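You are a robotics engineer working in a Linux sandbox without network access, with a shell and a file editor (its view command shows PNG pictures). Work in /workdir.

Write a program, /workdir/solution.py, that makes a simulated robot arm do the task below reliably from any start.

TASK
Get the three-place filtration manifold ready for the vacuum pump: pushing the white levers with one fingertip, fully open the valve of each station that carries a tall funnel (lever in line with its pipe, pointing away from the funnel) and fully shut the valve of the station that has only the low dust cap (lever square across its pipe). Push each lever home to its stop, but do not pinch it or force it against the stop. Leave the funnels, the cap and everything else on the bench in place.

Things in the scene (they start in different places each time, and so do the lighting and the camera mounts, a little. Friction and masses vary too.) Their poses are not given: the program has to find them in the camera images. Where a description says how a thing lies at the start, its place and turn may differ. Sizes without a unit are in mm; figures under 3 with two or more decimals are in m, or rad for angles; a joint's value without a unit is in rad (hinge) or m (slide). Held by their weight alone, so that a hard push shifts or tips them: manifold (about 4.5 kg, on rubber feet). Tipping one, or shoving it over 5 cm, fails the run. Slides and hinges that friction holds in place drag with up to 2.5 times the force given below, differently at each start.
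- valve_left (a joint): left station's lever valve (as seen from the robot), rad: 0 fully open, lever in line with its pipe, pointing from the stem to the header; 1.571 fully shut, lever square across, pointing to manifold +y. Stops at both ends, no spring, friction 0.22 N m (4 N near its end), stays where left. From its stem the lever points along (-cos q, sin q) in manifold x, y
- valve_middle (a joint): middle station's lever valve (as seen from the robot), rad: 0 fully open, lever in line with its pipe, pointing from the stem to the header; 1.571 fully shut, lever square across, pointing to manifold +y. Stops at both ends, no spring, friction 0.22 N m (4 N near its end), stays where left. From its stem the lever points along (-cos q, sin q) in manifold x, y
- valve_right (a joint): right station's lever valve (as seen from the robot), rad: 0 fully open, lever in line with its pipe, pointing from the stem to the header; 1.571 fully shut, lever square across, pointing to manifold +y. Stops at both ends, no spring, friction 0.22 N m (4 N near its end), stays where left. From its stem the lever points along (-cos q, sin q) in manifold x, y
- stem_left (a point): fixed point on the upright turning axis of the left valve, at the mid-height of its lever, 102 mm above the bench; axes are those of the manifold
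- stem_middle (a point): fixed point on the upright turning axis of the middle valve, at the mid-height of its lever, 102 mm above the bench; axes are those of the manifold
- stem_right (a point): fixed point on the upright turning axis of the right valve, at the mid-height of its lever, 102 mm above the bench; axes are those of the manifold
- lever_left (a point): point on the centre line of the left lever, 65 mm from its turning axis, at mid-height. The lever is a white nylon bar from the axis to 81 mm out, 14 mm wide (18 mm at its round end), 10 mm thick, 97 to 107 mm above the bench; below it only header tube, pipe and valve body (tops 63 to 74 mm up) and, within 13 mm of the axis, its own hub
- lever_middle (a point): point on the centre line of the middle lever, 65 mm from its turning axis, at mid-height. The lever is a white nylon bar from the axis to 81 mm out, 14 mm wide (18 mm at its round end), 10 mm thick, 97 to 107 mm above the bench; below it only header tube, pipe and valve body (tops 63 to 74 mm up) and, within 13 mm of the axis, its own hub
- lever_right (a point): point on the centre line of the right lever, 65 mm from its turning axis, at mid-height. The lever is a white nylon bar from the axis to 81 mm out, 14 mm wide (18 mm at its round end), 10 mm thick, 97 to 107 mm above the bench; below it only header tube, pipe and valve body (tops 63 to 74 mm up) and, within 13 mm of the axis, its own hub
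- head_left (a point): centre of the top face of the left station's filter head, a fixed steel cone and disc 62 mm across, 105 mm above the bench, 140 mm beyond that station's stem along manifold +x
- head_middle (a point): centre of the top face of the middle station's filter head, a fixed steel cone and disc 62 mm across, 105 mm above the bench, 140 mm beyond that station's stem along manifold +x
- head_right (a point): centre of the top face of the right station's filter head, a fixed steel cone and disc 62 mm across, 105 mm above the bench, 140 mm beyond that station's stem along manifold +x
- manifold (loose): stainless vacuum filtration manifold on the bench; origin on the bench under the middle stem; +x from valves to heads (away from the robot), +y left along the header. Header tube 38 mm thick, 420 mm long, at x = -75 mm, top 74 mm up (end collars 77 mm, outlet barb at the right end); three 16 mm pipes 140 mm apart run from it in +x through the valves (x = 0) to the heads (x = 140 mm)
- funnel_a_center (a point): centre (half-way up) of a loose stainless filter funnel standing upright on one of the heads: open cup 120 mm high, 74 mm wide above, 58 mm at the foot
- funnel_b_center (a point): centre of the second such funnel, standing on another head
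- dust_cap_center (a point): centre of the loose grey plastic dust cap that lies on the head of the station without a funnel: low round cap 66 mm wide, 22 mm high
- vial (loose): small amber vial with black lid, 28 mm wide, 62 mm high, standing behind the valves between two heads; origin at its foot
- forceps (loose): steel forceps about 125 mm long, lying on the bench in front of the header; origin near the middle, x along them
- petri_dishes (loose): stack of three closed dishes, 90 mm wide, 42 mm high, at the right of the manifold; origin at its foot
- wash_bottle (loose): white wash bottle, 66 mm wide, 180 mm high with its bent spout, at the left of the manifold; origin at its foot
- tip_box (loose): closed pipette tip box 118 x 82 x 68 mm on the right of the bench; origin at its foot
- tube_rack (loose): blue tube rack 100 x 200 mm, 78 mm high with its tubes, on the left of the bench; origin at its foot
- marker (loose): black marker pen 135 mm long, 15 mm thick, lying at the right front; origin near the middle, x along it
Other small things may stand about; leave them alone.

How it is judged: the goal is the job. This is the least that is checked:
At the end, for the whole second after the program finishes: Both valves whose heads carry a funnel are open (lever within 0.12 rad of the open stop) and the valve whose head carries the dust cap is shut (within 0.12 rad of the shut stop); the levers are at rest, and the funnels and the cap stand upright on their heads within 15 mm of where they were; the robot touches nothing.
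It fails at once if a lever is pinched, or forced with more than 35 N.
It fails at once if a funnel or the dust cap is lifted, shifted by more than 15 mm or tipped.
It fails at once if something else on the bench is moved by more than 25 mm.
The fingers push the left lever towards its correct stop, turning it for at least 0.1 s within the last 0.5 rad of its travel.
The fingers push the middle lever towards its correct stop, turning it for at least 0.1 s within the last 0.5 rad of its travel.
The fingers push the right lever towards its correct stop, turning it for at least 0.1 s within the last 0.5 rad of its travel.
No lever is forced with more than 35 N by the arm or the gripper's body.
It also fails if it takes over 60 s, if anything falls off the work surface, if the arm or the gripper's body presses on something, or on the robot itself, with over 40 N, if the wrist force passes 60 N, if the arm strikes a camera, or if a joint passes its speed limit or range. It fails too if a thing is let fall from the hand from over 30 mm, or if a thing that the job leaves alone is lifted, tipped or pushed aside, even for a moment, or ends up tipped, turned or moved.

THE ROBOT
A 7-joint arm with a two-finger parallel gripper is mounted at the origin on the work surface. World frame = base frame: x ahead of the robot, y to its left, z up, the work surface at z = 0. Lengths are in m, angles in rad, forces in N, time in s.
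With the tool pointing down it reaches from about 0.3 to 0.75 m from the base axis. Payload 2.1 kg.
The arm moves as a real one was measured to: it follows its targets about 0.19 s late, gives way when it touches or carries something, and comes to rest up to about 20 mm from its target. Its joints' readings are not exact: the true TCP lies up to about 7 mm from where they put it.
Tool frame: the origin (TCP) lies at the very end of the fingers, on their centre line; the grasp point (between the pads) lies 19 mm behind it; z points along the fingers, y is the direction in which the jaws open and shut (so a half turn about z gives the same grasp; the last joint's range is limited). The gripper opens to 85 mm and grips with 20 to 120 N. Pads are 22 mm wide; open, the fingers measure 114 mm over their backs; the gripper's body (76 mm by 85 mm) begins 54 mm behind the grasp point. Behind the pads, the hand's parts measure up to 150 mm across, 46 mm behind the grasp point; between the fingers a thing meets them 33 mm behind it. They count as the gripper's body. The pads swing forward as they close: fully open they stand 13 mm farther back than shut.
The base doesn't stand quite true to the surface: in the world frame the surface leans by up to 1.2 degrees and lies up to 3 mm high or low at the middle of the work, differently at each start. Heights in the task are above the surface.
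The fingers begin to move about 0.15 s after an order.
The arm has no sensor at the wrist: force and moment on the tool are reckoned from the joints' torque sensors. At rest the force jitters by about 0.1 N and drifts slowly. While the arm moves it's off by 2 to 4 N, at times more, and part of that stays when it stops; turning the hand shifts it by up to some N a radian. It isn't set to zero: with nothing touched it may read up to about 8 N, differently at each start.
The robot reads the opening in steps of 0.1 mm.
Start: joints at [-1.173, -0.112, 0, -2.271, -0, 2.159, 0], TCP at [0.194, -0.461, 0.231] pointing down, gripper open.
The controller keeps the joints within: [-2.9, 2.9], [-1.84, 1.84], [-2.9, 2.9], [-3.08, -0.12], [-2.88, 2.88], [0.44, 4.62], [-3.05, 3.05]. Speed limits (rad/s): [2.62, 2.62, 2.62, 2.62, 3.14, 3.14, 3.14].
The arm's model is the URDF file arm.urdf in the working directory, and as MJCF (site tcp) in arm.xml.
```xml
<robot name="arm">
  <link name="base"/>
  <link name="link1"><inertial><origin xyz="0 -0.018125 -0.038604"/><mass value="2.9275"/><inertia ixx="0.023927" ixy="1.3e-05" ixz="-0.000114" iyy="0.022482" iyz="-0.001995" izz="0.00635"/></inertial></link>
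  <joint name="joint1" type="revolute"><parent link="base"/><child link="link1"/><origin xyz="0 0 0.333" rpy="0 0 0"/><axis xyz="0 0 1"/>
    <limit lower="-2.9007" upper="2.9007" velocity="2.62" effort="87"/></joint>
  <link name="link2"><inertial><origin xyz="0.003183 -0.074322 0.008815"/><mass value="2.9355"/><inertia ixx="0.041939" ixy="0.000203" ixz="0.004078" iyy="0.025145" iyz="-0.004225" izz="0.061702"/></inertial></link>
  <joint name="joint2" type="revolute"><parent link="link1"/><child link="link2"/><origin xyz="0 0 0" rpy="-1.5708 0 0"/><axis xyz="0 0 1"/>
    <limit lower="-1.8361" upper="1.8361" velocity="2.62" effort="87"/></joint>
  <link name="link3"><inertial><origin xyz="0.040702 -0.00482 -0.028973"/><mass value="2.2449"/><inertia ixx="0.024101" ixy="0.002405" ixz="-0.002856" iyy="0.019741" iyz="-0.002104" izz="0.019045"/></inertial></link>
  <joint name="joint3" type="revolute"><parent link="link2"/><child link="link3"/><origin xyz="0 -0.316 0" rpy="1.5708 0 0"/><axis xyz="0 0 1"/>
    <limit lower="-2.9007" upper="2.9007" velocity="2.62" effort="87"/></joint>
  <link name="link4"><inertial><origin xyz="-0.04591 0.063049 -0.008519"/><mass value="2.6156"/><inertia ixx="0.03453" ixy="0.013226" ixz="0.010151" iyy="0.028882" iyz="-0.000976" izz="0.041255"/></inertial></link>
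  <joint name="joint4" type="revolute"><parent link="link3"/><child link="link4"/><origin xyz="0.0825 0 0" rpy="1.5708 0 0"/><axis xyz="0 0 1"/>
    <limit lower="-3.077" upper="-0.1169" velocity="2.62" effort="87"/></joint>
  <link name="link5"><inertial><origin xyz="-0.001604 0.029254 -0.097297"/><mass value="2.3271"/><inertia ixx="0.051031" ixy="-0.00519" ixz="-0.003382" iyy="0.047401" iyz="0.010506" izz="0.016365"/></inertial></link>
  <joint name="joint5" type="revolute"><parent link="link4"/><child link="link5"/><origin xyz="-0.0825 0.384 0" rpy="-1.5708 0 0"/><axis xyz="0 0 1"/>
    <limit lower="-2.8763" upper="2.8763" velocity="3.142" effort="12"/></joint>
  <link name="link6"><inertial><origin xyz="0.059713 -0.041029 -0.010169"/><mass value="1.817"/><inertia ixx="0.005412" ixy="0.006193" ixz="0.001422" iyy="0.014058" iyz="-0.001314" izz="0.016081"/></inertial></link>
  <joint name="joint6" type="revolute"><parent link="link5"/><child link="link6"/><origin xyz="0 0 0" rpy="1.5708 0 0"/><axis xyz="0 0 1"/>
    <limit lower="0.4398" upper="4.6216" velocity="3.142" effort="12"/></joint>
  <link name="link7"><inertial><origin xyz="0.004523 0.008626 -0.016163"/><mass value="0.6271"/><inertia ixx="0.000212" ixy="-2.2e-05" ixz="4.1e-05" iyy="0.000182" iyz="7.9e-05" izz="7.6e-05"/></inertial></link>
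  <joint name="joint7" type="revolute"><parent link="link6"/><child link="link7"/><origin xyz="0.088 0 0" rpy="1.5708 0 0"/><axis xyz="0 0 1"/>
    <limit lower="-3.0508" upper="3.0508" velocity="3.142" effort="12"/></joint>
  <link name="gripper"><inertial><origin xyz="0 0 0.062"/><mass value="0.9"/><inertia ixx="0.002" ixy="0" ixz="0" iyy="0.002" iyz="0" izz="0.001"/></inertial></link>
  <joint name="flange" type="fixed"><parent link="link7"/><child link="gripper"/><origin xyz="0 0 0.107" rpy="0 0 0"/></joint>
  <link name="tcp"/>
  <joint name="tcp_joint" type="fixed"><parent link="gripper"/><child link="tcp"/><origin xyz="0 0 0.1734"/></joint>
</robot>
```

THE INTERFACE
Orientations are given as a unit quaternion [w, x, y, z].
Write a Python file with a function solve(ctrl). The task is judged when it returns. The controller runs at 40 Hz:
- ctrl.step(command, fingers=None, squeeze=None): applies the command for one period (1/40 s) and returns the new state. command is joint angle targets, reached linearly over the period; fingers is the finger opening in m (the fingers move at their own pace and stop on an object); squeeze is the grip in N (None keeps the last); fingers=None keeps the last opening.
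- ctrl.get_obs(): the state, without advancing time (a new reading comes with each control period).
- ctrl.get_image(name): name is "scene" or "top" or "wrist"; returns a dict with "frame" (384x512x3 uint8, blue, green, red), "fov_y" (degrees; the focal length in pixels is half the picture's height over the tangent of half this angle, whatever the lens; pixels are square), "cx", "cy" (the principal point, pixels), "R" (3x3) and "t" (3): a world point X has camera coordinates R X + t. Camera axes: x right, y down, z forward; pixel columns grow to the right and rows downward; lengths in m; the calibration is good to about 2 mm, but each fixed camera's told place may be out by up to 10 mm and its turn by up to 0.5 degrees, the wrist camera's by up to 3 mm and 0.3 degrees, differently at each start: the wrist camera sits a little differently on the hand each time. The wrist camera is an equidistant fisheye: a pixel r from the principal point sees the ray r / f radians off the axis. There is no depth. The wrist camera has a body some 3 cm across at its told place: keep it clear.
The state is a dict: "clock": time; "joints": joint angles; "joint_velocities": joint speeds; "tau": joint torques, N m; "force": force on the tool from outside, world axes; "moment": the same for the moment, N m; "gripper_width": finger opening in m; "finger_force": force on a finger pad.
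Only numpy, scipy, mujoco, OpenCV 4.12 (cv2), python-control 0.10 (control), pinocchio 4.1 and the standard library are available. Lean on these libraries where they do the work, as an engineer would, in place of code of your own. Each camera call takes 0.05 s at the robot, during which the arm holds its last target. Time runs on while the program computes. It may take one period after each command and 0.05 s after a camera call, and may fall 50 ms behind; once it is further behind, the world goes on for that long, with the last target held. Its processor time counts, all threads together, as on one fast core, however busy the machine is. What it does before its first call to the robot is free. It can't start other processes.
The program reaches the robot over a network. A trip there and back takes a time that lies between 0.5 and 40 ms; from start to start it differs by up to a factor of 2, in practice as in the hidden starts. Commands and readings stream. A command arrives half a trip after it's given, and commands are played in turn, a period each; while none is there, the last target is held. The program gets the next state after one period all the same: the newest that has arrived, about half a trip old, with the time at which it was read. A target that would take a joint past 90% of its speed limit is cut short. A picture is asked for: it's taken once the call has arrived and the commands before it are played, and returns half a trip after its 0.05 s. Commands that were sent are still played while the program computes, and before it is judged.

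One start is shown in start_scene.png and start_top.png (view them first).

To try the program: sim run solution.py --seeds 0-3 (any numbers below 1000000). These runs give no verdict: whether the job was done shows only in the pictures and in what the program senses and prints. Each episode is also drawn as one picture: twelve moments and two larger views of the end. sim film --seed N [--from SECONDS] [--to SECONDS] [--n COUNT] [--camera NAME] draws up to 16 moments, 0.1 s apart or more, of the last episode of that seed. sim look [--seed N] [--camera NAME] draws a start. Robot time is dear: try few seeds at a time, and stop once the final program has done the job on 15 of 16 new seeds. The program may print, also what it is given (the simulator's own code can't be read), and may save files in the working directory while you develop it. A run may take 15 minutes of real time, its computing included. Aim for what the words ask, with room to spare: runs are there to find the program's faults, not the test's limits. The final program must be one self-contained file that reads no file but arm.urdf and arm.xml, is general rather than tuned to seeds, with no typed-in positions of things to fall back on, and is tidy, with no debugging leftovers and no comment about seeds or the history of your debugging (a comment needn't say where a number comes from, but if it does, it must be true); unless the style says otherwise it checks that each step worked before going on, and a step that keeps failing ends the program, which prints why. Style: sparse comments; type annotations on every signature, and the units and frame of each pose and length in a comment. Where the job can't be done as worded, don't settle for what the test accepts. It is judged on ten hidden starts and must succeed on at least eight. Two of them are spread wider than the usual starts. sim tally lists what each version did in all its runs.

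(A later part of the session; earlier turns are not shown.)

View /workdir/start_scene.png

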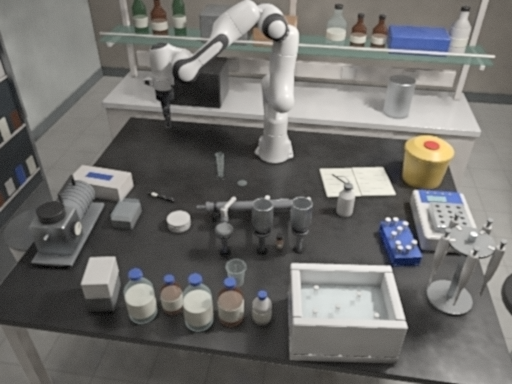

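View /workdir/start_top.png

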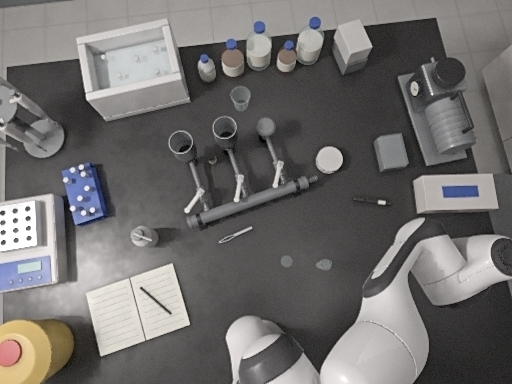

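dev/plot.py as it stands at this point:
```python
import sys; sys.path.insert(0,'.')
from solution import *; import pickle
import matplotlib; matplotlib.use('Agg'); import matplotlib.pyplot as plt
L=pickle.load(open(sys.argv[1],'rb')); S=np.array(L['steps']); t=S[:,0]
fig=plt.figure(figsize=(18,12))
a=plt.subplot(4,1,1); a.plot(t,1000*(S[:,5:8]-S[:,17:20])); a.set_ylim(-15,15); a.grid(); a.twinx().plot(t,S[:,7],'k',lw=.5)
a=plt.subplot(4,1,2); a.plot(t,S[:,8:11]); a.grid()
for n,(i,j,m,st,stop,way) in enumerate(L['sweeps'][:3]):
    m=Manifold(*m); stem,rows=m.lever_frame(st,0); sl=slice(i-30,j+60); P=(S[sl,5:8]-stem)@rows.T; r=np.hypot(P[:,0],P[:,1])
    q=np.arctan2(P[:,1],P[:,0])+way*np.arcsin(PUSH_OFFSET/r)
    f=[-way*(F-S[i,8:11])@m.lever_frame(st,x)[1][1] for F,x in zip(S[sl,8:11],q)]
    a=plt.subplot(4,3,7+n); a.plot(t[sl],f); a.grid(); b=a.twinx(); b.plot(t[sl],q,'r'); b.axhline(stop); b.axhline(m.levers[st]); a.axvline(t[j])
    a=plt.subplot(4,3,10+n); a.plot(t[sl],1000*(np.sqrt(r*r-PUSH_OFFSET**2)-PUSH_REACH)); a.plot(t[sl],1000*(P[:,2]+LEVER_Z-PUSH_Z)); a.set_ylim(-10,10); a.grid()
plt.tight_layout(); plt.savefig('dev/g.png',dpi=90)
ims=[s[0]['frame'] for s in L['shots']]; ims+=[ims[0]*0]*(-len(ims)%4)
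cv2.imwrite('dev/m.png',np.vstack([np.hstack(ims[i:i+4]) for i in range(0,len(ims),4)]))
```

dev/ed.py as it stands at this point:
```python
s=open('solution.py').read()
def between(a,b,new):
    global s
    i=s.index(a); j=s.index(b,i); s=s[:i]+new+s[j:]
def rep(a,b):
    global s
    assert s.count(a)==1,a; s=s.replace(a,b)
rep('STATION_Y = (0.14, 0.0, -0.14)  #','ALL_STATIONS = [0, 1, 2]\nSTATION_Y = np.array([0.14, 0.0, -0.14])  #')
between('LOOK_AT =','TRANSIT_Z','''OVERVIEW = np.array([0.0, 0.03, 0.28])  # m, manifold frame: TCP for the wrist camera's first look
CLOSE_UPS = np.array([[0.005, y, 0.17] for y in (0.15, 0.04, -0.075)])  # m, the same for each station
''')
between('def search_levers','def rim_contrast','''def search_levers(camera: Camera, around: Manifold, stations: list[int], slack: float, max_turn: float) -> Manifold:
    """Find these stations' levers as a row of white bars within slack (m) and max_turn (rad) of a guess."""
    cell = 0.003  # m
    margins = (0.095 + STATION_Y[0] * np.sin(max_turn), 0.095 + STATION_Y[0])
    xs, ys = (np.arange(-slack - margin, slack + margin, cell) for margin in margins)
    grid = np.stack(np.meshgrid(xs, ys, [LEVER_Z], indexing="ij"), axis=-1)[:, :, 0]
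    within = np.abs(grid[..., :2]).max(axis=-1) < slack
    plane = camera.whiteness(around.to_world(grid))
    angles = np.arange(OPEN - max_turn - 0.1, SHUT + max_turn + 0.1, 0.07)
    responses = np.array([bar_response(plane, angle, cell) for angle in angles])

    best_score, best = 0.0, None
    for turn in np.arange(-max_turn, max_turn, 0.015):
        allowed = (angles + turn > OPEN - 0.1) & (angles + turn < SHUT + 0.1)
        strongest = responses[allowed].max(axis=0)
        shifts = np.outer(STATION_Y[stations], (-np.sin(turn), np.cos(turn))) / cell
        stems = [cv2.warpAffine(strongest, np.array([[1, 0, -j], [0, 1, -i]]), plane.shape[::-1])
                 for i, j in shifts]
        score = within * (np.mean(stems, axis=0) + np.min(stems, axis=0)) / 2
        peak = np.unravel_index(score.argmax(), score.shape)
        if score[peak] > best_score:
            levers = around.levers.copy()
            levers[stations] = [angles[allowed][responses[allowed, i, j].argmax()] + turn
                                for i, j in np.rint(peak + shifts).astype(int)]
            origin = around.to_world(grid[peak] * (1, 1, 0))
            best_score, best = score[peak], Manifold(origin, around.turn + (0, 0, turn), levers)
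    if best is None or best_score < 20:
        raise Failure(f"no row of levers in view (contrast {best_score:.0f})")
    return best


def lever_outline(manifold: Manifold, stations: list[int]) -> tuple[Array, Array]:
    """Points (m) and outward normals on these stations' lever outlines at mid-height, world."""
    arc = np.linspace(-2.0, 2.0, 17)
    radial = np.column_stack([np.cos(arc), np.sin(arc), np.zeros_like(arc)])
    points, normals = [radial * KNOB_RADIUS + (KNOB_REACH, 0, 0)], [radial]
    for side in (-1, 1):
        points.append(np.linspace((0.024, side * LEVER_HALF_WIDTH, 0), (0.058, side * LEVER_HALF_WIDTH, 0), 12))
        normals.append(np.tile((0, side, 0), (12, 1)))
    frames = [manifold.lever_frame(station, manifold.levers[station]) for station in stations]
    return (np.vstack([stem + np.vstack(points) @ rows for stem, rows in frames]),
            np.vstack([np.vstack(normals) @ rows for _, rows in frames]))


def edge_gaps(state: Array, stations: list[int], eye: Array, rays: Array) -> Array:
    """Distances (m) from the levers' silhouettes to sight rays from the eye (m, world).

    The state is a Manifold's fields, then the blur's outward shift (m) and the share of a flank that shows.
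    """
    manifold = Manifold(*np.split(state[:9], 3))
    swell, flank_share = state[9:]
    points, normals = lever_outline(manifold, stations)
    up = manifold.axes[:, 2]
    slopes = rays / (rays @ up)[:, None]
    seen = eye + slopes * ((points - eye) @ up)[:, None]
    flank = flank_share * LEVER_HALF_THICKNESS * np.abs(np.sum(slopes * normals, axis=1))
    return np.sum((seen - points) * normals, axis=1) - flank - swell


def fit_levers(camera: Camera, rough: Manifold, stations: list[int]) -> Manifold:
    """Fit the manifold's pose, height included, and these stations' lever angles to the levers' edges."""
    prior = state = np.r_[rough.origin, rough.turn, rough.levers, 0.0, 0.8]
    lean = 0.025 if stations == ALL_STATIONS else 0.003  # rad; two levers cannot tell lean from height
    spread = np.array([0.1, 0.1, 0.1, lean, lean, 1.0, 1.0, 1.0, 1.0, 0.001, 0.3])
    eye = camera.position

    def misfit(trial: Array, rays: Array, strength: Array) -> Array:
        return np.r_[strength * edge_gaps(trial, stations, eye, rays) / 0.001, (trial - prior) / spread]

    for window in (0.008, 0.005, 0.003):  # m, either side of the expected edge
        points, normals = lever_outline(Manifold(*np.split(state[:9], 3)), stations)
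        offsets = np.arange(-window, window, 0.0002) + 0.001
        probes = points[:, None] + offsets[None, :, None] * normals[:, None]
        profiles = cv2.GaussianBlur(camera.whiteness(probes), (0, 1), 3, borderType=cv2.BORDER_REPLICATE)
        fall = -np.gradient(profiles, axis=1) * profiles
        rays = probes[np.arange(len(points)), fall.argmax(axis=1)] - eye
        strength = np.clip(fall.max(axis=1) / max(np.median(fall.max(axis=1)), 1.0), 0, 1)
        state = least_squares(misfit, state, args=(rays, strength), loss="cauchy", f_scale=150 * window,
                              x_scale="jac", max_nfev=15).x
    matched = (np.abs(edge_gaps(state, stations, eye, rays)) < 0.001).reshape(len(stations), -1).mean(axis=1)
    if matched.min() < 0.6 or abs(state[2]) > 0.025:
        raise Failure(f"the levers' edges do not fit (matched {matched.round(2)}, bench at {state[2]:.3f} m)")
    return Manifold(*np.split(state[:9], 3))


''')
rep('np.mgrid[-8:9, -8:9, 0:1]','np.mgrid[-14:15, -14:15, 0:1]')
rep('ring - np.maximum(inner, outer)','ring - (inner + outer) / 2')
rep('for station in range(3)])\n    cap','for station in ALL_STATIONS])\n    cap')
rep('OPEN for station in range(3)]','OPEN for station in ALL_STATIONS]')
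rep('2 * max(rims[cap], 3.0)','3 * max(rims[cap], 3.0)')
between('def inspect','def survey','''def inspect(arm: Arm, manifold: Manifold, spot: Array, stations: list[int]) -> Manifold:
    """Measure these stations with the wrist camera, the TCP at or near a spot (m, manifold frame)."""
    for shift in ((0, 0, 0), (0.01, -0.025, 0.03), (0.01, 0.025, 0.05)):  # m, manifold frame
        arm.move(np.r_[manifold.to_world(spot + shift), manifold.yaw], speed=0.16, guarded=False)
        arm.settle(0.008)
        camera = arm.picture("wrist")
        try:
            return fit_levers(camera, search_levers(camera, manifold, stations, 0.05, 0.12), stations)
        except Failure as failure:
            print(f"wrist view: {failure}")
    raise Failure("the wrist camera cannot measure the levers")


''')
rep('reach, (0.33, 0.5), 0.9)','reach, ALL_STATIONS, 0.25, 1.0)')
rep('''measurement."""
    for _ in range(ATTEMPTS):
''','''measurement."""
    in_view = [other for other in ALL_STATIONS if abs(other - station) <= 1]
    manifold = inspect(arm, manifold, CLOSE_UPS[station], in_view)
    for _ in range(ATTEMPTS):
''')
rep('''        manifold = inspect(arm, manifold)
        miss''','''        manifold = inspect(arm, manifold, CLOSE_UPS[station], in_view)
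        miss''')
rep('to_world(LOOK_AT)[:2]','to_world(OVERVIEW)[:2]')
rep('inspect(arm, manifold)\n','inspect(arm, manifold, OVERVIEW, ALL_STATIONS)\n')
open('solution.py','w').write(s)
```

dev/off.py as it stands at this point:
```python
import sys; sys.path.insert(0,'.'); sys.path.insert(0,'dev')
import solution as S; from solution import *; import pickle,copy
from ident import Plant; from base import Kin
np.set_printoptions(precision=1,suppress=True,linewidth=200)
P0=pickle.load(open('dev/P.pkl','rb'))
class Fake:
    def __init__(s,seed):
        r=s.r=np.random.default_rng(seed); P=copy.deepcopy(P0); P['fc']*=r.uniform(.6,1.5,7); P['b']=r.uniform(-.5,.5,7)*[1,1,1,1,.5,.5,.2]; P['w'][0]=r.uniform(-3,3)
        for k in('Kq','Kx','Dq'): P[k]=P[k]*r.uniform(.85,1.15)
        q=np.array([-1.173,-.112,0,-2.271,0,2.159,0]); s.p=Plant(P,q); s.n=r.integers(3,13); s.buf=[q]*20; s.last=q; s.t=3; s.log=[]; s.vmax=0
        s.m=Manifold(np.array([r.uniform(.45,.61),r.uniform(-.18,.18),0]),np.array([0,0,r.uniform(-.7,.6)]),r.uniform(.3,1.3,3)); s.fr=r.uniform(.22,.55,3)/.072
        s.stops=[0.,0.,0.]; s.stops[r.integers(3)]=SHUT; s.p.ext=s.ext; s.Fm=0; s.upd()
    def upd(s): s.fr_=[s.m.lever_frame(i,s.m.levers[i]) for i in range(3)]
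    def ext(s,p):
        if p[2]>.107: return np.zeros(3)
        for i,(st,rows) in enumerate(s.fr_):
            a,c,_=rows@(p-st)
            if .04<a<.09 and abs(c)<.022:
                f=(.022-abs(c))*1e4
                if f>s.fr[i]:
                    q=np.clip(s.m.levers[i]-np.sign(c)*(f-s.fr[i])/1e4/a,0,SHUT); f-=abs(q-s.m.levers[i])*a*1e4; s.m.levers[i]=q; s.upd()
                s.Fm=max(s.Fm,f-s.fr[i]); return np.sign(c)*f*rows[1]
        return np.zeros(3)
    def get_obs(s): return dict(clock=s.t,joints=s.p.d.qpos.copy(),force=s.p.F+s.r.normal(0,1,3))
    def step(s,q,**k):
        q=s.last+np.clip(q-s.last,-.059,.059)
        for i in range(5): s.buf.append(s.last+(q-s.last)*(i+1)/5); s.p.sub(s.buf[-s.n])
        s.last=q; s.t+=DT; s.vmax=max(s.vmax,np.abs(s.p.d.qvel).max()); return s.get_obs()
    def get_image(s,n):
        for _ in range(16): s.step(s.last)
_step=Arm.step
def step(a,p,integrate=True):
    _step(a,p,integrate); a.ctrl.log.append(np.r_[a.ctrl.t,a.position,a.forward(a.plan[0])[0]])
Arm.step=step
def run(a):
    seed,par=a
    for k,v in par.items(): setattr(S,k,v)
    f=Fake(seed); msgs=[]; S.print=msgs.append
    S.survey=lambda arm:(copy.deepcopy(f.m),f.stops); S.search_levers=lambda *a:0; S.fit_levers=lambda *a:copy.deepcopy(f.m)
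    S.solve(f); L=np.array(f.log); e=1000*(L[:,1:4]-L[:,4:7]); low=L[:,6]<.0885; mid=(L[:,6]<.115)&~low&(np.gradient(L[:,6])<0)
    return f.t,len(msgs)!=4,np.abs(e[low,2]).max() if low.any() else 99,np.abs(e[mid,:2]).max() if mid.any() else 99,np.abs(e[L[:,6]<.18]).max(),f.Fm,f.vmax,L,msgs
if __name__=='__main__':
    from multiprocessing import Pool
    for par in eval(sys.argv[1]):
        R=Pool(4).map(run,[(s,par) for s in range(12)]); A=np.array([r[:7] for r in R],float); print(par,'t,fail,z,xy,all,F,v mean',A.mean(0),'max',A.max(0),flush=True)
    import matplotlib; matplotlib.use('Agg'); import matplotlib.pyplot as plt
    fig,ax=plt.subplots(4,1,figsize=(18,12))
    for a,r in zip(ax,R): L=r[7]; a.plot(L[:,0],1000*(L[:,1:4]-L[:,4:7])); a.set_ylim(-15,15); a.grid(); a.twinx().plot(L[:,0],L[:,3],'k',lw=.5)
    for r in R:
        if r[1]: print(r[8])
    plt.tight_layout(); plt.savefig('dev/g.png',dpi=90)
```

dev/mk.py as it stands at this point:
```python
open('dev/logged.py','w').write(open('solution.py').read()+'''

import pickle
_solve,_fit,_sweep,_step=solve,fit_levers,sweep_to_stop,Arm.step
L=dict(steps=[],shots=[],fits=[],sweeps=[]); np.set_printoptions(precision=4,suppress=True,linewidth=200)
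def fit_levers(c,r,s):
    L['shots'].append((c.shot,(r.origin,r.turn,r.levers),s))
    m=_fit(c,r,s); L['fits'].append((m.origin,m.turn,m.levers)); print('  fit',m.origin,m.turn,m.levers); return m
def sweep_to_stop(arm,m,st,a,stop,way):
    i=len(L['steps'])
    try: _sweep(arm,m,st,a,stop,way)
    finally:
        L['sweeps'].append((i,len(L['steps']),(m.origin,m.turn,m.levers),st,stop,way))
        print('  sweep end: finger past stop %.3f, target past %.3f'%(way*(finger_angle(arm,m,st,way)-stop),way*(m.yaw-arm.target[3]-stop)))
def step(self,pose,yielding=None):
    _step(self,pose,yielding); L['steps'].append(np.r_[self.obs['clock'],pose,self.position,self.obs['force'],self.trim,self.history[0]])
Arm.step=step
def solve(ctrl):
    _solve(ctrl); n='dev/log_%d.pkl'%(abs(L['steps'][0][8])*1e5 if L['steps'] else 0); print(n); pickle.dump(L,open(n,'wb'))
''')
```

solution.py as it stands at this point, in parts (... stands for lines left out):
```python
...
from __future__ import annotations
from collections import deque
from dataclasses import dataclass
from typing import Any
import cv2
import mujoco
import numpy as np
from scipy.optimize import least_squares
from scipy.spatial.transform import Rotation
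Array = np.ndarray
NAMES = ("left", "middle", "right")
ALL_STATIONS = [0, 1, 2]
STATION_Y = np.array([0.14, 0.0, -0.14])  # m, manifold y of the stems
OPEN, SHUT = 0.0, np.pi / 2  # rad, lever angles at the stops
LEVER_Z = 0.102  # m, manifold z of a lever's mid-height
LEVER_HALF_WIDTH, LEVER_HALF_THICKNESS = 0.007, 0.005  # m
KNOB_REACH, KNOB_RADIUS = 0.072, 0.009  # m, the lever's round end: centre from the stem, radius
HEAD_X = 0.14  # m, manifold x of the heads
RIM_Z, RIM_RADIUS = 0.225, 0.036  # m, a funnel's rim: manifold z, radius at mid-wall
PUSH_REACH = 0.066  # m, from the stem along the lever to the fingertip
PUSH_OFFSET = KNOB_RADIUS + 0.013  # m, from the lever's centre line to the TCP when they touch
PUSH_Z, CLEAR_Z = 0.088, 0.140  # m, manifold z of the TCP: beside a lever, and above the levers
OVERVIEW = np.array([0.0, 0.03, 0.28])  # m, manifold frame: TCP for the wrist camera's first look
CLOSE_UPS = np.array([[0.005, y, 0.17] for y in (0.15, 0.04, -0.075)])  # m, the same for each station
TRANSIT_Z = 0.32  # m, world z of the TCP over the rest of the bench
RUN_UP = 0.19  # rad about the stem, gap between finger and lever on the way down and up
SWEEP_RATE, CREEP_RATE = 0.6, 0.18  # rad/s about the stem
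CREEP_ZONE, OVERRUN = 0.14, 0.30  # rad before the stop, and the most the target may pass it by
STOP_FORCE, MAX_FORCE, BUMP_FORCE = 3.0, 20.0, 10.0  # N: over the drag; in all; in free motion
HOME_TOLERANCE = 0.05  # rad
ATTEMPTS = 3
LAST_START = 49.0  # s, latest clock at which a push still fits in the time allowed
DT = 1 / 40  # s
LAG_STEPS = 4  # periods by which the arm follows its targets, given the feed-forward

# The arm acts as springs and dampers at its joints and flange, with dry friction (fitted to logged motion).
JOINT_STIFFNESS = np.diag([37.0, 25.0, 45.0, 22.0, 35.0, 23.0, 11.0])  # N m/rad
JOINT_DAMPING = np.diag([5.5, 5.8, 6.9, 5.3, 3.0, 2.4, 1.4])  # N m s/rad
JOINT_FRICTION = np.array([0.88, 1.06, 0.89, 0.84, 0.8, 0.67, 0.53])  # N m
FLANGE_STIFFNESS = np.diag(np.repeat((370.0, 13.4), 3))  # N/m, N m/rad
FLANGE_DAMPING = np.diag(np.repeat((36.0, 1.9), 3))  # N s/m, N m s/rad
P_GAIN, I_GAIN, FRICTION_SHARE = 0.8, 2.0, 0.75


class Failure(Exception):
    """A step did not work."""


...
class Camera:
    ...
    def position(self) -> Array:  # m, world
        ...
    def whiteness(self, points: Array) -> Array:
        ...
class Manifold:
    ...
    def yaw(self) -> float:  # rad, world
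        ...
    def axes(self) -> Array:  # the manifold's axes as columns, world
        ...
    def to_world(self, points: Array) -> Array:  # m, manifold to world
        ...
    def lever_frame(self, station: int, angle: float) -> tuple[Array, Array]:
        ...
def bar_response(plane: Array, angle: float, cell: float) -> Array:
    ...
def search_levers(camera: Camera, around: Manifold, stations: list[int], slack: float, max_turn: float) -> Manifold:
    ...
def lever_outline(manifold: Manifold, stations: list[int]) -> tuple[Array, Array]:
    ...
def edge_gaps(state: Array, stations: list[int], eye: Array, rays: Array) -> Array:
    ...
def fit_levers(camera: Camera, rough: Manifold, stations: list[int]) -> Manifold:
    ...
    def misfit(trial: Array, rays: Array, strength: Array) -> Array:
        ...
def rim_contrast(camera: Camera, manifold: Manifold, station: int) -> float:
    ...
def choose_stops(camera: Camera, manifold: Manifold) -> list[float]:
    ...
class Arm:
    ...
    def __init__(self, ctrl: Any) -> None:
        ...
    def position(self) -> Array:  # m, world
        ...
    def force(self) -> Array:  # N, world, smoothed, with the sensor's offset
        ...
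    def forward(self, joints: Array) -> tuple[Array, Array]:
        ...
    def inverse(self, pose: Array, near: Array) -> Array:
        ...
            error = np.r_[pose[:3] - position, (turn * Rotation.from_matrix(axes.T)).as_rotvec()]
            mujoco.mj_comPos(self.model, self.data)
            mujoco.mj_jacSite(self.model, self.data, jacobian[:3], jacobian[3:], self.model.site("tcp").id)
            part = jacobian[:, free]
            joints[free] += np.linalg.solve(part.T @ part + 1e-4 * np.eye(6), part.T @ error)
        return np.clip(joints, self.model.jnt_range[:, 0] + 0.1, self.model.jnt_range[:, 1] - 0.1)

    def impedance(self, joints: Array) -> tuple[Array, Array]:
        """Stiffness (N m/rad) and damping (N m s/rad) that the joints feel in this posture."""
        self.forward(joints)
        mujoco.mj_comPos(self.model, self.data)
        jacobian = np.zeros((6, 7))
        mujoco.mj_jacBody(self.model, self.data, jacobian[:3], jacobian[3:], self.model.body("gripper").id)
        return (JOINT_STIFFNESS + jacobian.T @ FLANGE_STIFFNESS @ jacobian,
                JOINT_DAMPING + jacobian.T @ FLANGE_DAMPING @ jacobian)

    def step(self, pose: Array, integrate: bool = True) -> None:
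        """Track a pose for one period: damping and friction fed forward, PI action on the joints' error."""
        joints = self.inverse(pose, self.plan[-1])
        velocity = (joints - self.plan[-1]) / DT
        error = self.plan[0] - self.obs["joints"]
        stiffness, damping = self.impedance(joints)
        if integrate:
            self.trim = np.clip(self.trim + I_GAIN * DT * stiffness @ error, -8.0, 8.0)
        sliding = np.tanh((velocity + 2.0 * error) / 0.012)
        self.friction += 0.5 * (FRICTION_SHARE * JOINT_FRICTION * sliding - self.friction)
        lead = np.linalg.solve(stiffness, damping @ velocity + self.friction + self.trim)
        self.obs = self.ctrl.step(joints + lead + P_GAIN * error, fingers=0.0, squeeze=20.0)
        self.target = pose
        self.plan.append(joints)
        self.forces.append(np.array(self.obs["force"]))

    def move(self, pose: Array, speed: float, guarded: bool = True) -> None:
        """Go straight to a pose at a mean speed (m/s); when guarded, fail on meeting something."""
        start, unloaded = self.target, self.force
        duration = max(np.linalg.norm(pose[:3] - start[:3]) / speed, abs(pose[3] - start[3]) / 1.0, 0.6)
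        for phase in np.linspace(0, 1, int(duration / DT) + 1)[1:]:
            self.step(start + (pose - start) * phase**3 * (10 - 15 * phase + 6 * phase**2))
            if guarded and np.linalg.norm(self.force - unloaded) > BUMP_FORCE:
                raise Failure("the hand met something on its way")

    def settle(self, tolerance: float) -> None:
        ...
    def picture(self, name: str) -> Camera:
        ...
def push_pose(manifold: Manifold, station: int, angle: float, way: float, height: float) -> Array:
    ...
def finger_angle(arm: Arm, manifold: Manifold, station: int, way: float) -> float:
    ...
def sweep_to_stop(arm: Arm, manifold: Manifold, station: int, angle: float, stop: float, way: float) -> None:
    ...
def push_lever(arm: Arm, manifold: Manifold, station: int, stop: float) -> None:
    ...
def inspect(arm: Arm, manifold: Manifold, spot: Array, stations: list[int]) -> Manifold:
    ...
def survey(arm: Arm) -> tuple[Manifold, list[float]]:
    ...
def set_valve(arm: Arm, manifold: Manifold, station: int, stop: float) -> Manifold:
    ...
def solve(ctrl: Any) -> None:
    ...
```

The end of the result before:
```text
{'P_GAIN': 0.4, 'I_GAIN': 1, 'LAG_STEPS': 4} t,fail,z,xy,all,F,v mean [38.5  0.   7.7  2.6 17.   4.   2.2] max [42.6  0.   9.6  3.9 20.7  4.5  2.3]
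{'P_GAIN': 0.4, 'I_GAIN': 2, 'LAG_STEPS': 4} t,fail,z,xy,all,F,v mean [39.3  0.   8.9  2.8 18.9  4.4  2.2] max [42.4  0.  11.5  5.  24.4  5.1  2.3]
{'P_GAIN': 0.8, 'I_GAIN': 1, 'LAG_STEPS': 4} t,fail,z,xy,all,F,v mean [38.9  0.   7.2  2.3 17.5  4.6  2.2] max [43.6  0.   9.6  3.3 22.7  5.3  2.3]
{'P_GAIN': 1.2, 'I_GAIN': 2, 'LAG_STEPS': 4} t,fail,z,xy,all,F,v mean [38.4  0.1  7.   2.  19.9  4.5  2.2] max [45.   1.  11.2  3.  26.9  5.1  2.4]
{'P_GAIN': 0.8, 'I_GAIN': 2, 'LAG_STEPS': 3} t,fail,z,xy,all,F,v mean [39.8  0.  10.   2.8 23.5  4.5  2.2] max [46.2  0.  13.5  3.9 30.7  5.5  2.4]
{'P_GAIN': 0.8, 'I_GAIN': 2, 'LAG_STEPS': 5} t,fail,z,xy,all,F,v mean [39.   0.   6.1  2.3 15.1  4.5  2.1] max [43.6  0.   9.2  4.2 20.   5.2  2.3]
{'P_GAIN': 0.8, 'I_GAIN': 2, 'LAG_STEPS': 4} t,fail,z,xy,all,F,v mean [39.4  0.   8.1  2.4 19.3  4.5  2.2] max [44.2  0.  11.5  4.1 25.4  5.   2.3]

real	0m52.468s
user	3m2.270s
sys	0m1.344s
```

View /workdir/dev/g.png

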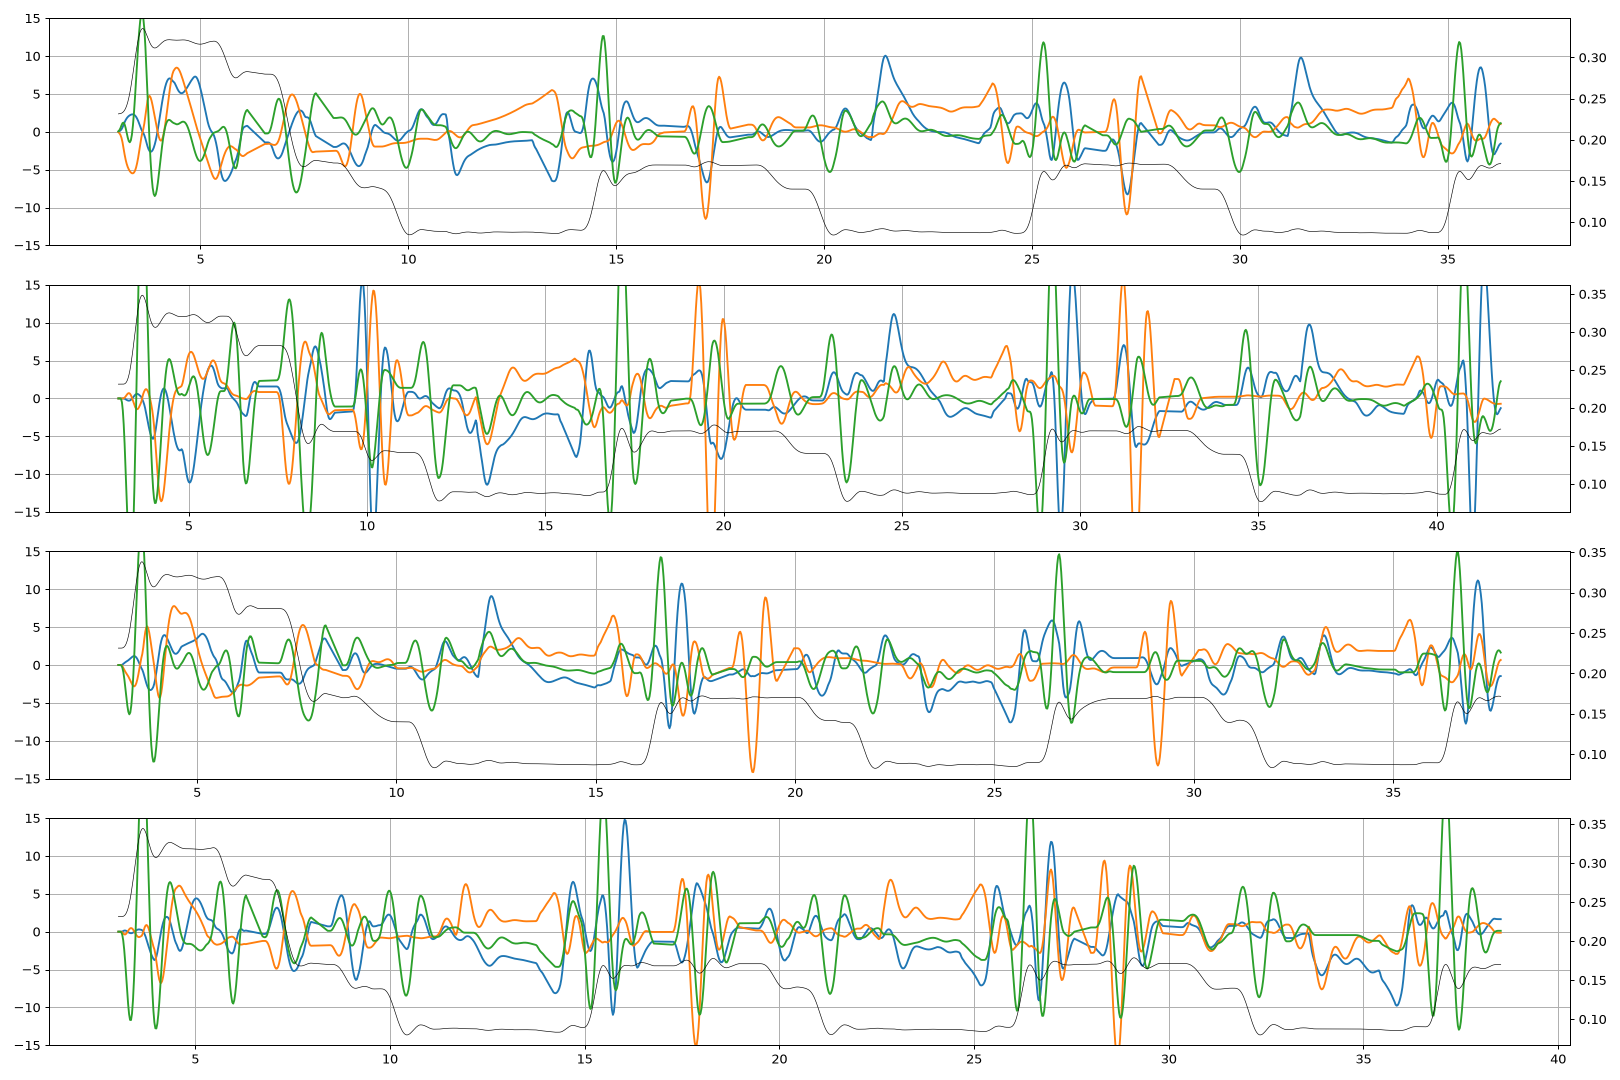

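```bash
cd /workdir; cat > dev/ed3.py <<'E'
exec(open('dev/ed.py').read().split("rep('STATION_Y")[0])
between('    def impedance','        self.target = pose','''    def impedance(self, joints: Array) -> tuple[Array, Array, Array]:
        """Stiffness, damping and inertia (SI, per rad) that the joints feel in this posture."""
        self.data.qpos[:] = joints
        mujoco.mj_forward(self.model, self.data)
        jacobian, inertia = np.zeros((6, 7)), np.zeros((7, 7))
        mujoco.mj_jacBody(self.model, self.data, jacobian[:3], jacobian[3:], self.model.body("gripper").id)
        for row, unit in zip(inertia, np.eye(7)):
            mujoco.mj_mulM(self.model, self.data, row, unit)
        return (JOINT_STIFFNESS + jacobian.T @ FLANGE_STIFFNESS @ jacobian,
                JOINT_DAMPING + jacobian.T @ FLANGE_DAMPING @ jacobian, inertia)

    def step(self, pose: Array, integrate: bool = True) -> None:
        """Track a pose for one period: the arm's dynamics fed forward, PID action on the joints' error."""
        joints = self.inverse(pose, self.plan[-1])
        velocity = (joints - self.plan[-1]) / DT
        acceleration = np.clip((joints - 2 * self.plan[-1] + self.plan[-2]) / DT**2, -3.0, 3.0)
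        error = self.plan[0] - self.obs["joints"]
        error_rate = (self.plan[1] - self.plan[0]) / DT - self.obs["joint_velocities"]
        stiffness, damping, inertia = self.impedance(joints)
        if integrate:
            self.trim = np.clip(self.trim + I_GAIN * DT * stiffness @ error, -8.0, 8.0)
        sliding = np.tanh((velocity + 2.0 * error) / 0.012)
        self.friction += 0.5 * (FRICTION_SHARE * JOINT_FRICTION * sliding - self.friction)
        lead = np.linalg.solve(stiffness, inertia @ acceleration + damping @ velocity + self.friction + self.trim)
        command = joints + lead + P_GAIN * error + D_GAIN * error_rate
        self.obs = self.ctrl.step(command, fingers=0.0, squeeze=20.0)
''')
rep('P_GAIN, I_GAIN, FRICTION_SHARE = 0.8, 2.0, 0.75','P_GAIN, I_GAIN, D_GAIN = 0.8, 1.5, 0.08\nFRICTION_SHARE = 0.75')
rep('''        duration = max(np.linalg.norm(pose[:3] - start[:3]) / speed, abs(pose[3] - start[3]) / 1.0, 0.6)''','''        length = np.linalg.norm(pose[:3] - start[:3])
        duration = max(length / speed, 3.0 * np.sqrt(length), abs(pose[3] - start[3]) / 0.9, 0.3)''')
open('solution.py','w').write(s)
E
python dev/ed3.py; sed -i 's/joints=s.p.d.qpos.copy(),/joints=s.p.d.qpos.copy(),joint_velocities=s.p.d.qvel+s.r.normal(0,.001,7),/' dev/off.py
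export OMP_NUM_THREADS=1 OPENBLAS_NUM_THREADS=1; time python dev/off.py "[dict(P_GAIN=p,I_GAIN=i,D_GAIN=d,LAG_STEPS=l) for p,i,d,l in [(0.8,1.5,0,4),(0.4,1,0.05,4),(0.8,1.5,0.15,4),(1.2,2,.12,4),(1.2,1.5,.15,3),(0.8,1.5,.08,3),(0.8,1.5,.08,5),(0.8,1.5,.08,4)]]"
```

View /workdir/dev/g.png

```text
{'P_GAIN': 0.8, 'I_GAIN': 1.5, 'D_GAIN': 0, 'LAG_STEPS': 4} t,fail,z,xy,all,F,v mean [36.8  0.   4.2  1.6 10.3  4.5  1.9] max [39.2  0.   5.6  3.3 12.5  5.7  1.9]
{'P_GAIN': 0.4, 'I_GAIN': 1, 'D_GAIN': 0.05, 'LAG_STEPS': 4} t,fail,z,xy,all,F,v mean [37.2  0.   4.4  1.8 11.4  4.3  1.9] max [40.   0.   5.8  2.8 13.8  5.   1.9]
{'P_GAIN': 0.8, 'I_GAIN': 1.5, 'D_GAIN': 0.15, 'LAG_STEPS': 4} t,fail,z,xy,all,F,v mean [36.6  0.   3.3  1.5  8.6  4.6  1.8] max [38.9  0.   4.4  2.5 10.5  5.8  1.9]
{'P_GAIN': 1.2, 'I_GAIN': 2, 'D_GAIN': 0.12, 'LAG_STEPS': 4} t,fail,z,xy,all,F,v mean [36.4  0.   3.1  1.2  7.7  4.6  1.8] max [38.9  0.   4.   2.4  9.3  5.5  1.9]
{'P_GAIN': 1.2, 'I_GAIN': 1.5, 'D_GAIN': 0.15, 'LAG_STEPS': 3} t,fail,z,xy,all,F,v mean [36.1  0.   3.3  1.5  8.1  4.7  1.9] max [38.6  0.   4.4  2.3  9.7  5.5  1.9]
{'P_GAIN': 0.8, 'I_GAIN': 1.5, 'D_GAIN': 0.08, 'LAG_STEPS': 3} t,fail,z,xy,all,F,v mean [36.2  0.   3.8  1.7  9.5  4.4  1.9] max [38.6  0.   4.9  2.7 11.8  5.1  2. ]
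{'P_GAIN': 0.8, 'I_GAIN': 1.5, 'D_GAIN': 0.08, 'LAG_STEPS': 5} t,fail,z,xy,all,F,v mean [37.2  0.   3.6  1.6  9.2  4.5  1.8] max [39.4  0.   4.6  2.8 11.4  5.3  1.9]
{'P_GAIN': 0.8, 'I_GAIN': 1.5, 'D_GAIN': 0.08, 'LAG_STEPS': 4} t,fail,z,xy,all,F,v mean [36.7  0.   3.6  1.5  9.3  4.5  1.8] max [39.   0.   4.7  2.7 11.2  5.   1.9]

real	0m55.927s
user	3m22.118s
sys	0m1.306s
```

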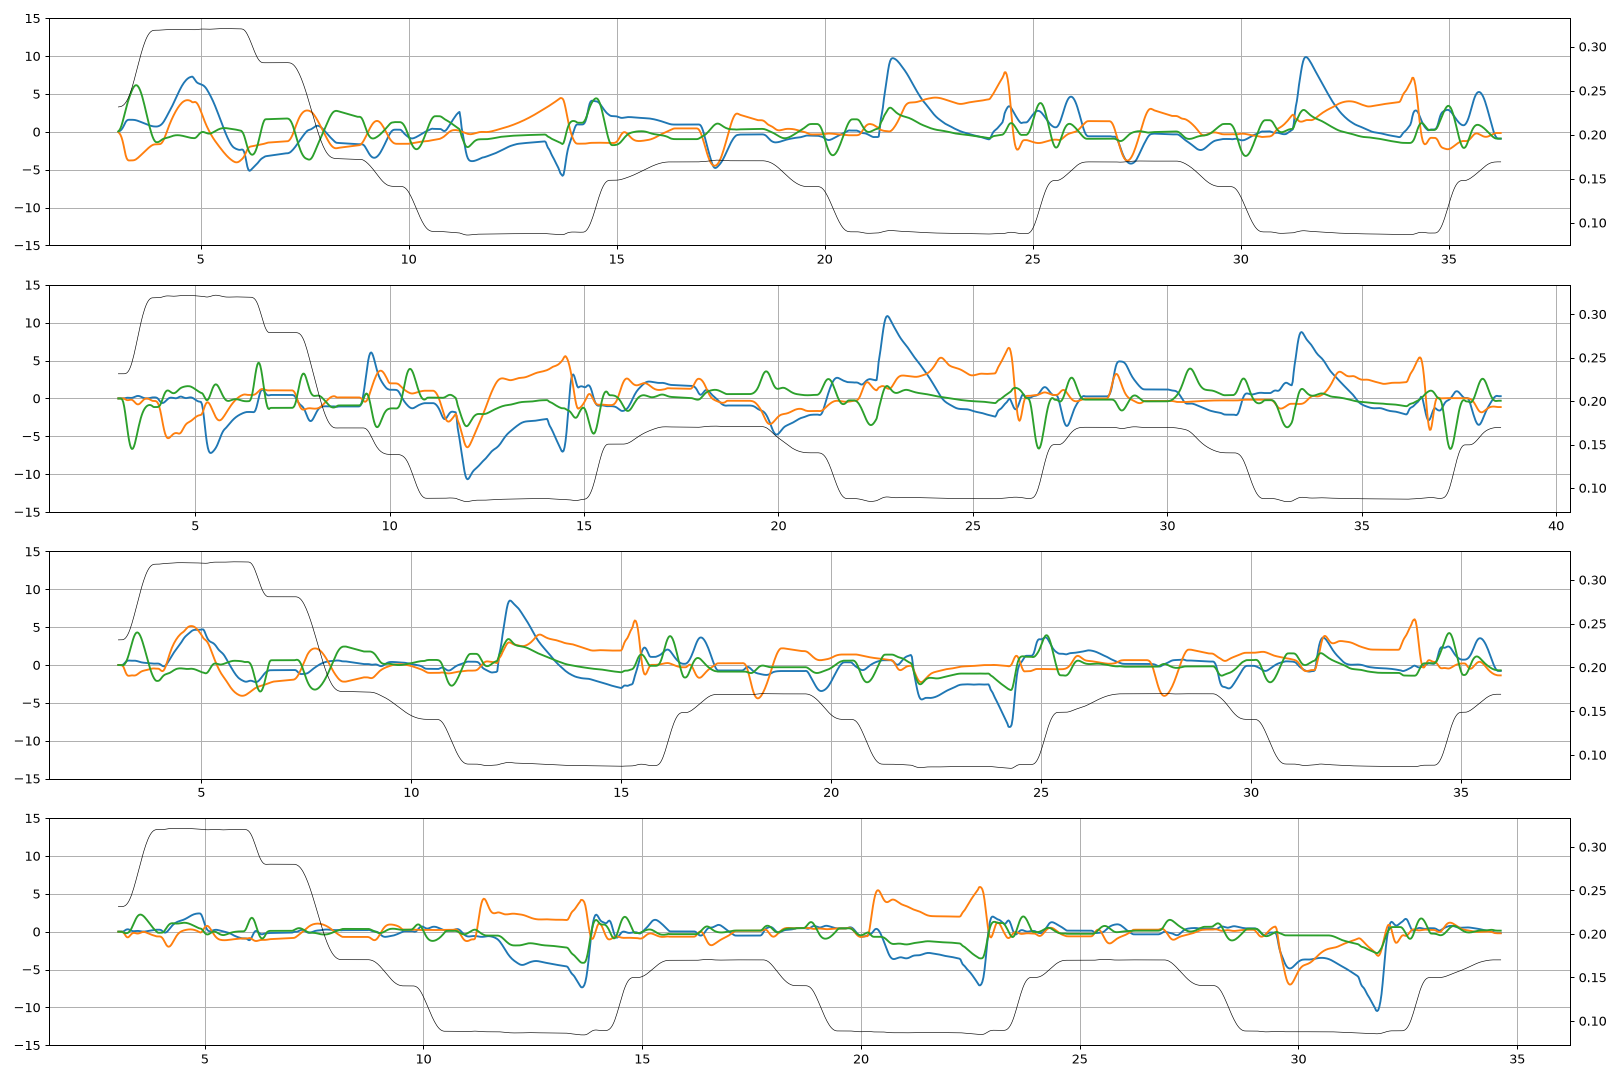

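```bash
cd /workdir; sed -i 's/= 0.8, 1.5, 0.08$/= 1.0, 1.5, 0.1/' solution.py
sed -i 's/yielding=None/integrate=True/; s/_step(self,pose,yielding)/_step(self,pose,integrate)/; s/self.trim,self.history\[0\]/self.trim[:6],self.forward(self.plan[0])[0]/' dev/mk.py
python dev/mk.py; sim run dev/logged.py --seeds 0-1; python dev/plot.py $(ls -t dev/log_*|head -1)
```

View /workdir/dev/g.png

```text
seed 0: ran (52.1 s, 5.38 s of it while the program computed)
  peaks (forces smoothed over 0.04 s; joint_speed as a share of its limit): {'wrist_N': 14.07, 'joint_speed': 0.63}
  printed:
      fit [ 0.5226 -0.1245 -0.0011] [-0.0162  0.0017 -0.5058] [0.8326 0.5988 0.7085]
      fit [ 0.5235 -0.1181  0.0018] [-0.0162  0.0017 -0.5038] [0.8178 0.5898 0.7085]
      sweep end: finger past stop 0.026, target past 0.108
      fit [ 0.5234 -0.1187  0.0019] [-0.0162  0.0017 -0.5042] [-0.0042  0.5922  0.7085]
    left valve: 0.004 rad from open
      fit [ 0.532  -0.1255  0.0011] [-0.0346 -0.0923 -0.4955] [0.0859 0.601  0.7077]
      sweep end: finger past stop -0.001, target past 0.101
      fit [ 0.5321 -0.1254  0.0012] [-0.0387 -0.093  -0.4963] [ 0.0841 -0.0178  0.7052]
    middle valve: 0.018 rad from open
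      fit [ 0.532  -0.1263 -0.0012] [-0.0387 -0.093  -0.4949] [0.0841 0.054  0.7169]
      sweep end: finger past stop -0.009, target past 0.134
      fit [ 0.5225 -0.1208  0.0009] [-0.0387 -0.093  -0.4325] [0.0841 0.098  1.6487]
    right valve: 0.078 rad from shut
      sweep end: finger past stop 0.088, target past 0.194
      fit [ 0.5217 -0.1202 -0.0005] [-0.0388 -0.0931 -0.424 ] [0.0841 0.113  1.6603]
    right valve: 0.090 rad from shut
      sweep end: finger past stop 0.093, target past 0.188
      fit [ 0.5323 -0.1269 -0.0005] [-0.0389 -0.0932 -0.5161] [0.0841 0.0393 1.571 ]
    right valve: 0.000 rad from shut
    stopped: a lever has left its stop (angles [0.08 0.04 1.57] rad)
    dev/log_242797.pkl
seed 1: ran (35.93 s, 4.25 s of it while the program computed)
  peaks (forces smoothed over 0.04 s; joint_speed as a share of its limit): {'wrist_N': 9.89, 'joint_speed': 0.63}
  printed:
      fit [ 0.5088 -0.0687 -0.0041] [-0.019   0.0021  0.1528] [0.5242 0.5639 1.0275]
      fit [ 0.5089 -0.0631 -0.0016] [-0.019   0.0021  0.16  ] [0.5116 0.5528 1.0275]
      sweep end: finger past stop -0.032, target past 0.043
      fit [ 0.5087 -0.0631  0.    ] [-0.0189  0.0021  0.1531] [-0.0081  0.5583  1.0275]
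    left valve: 0.008 rad from open
      fit [ 0.5101 -0.0624 -0.0049] [-0.0147 -0.002   0.1549] [0.0402 0.5581 1.0285]
      sweep end: finger past stop 0.020, target past 0.099
      fit [ 0.5169 -0.0626 -0.002 ] [-0.0371 -0.0714  0.1604] [0.0773 1.5854 1.0289]
    middle valve: 0.015 rad from shut
      fit [ 0.5164 -0.0636 -0.002 ] [-0.0372 -0.0714  0.1622] [0.0773 1.5944 1.0448]
      sweep end: finger past stop -0.036, target past 0.040
      fit [ 0.5167 -0.0623 -0.0036] [-0.0373 -0.0714  0.1675] [ 0.0773  1.6024 -0.0122]
    right valve: 0.012 rad from open
    stopped: a lever has left its stop (angles [ 0.08  1.6  -0.01] rad)
    dev/log_45577.pkl
seed 0 drawn, picture: /workdir/pics/film_5_0.png
seed 1 drawn, picture: /workdir/pics/film_5_1.png
2 run
```

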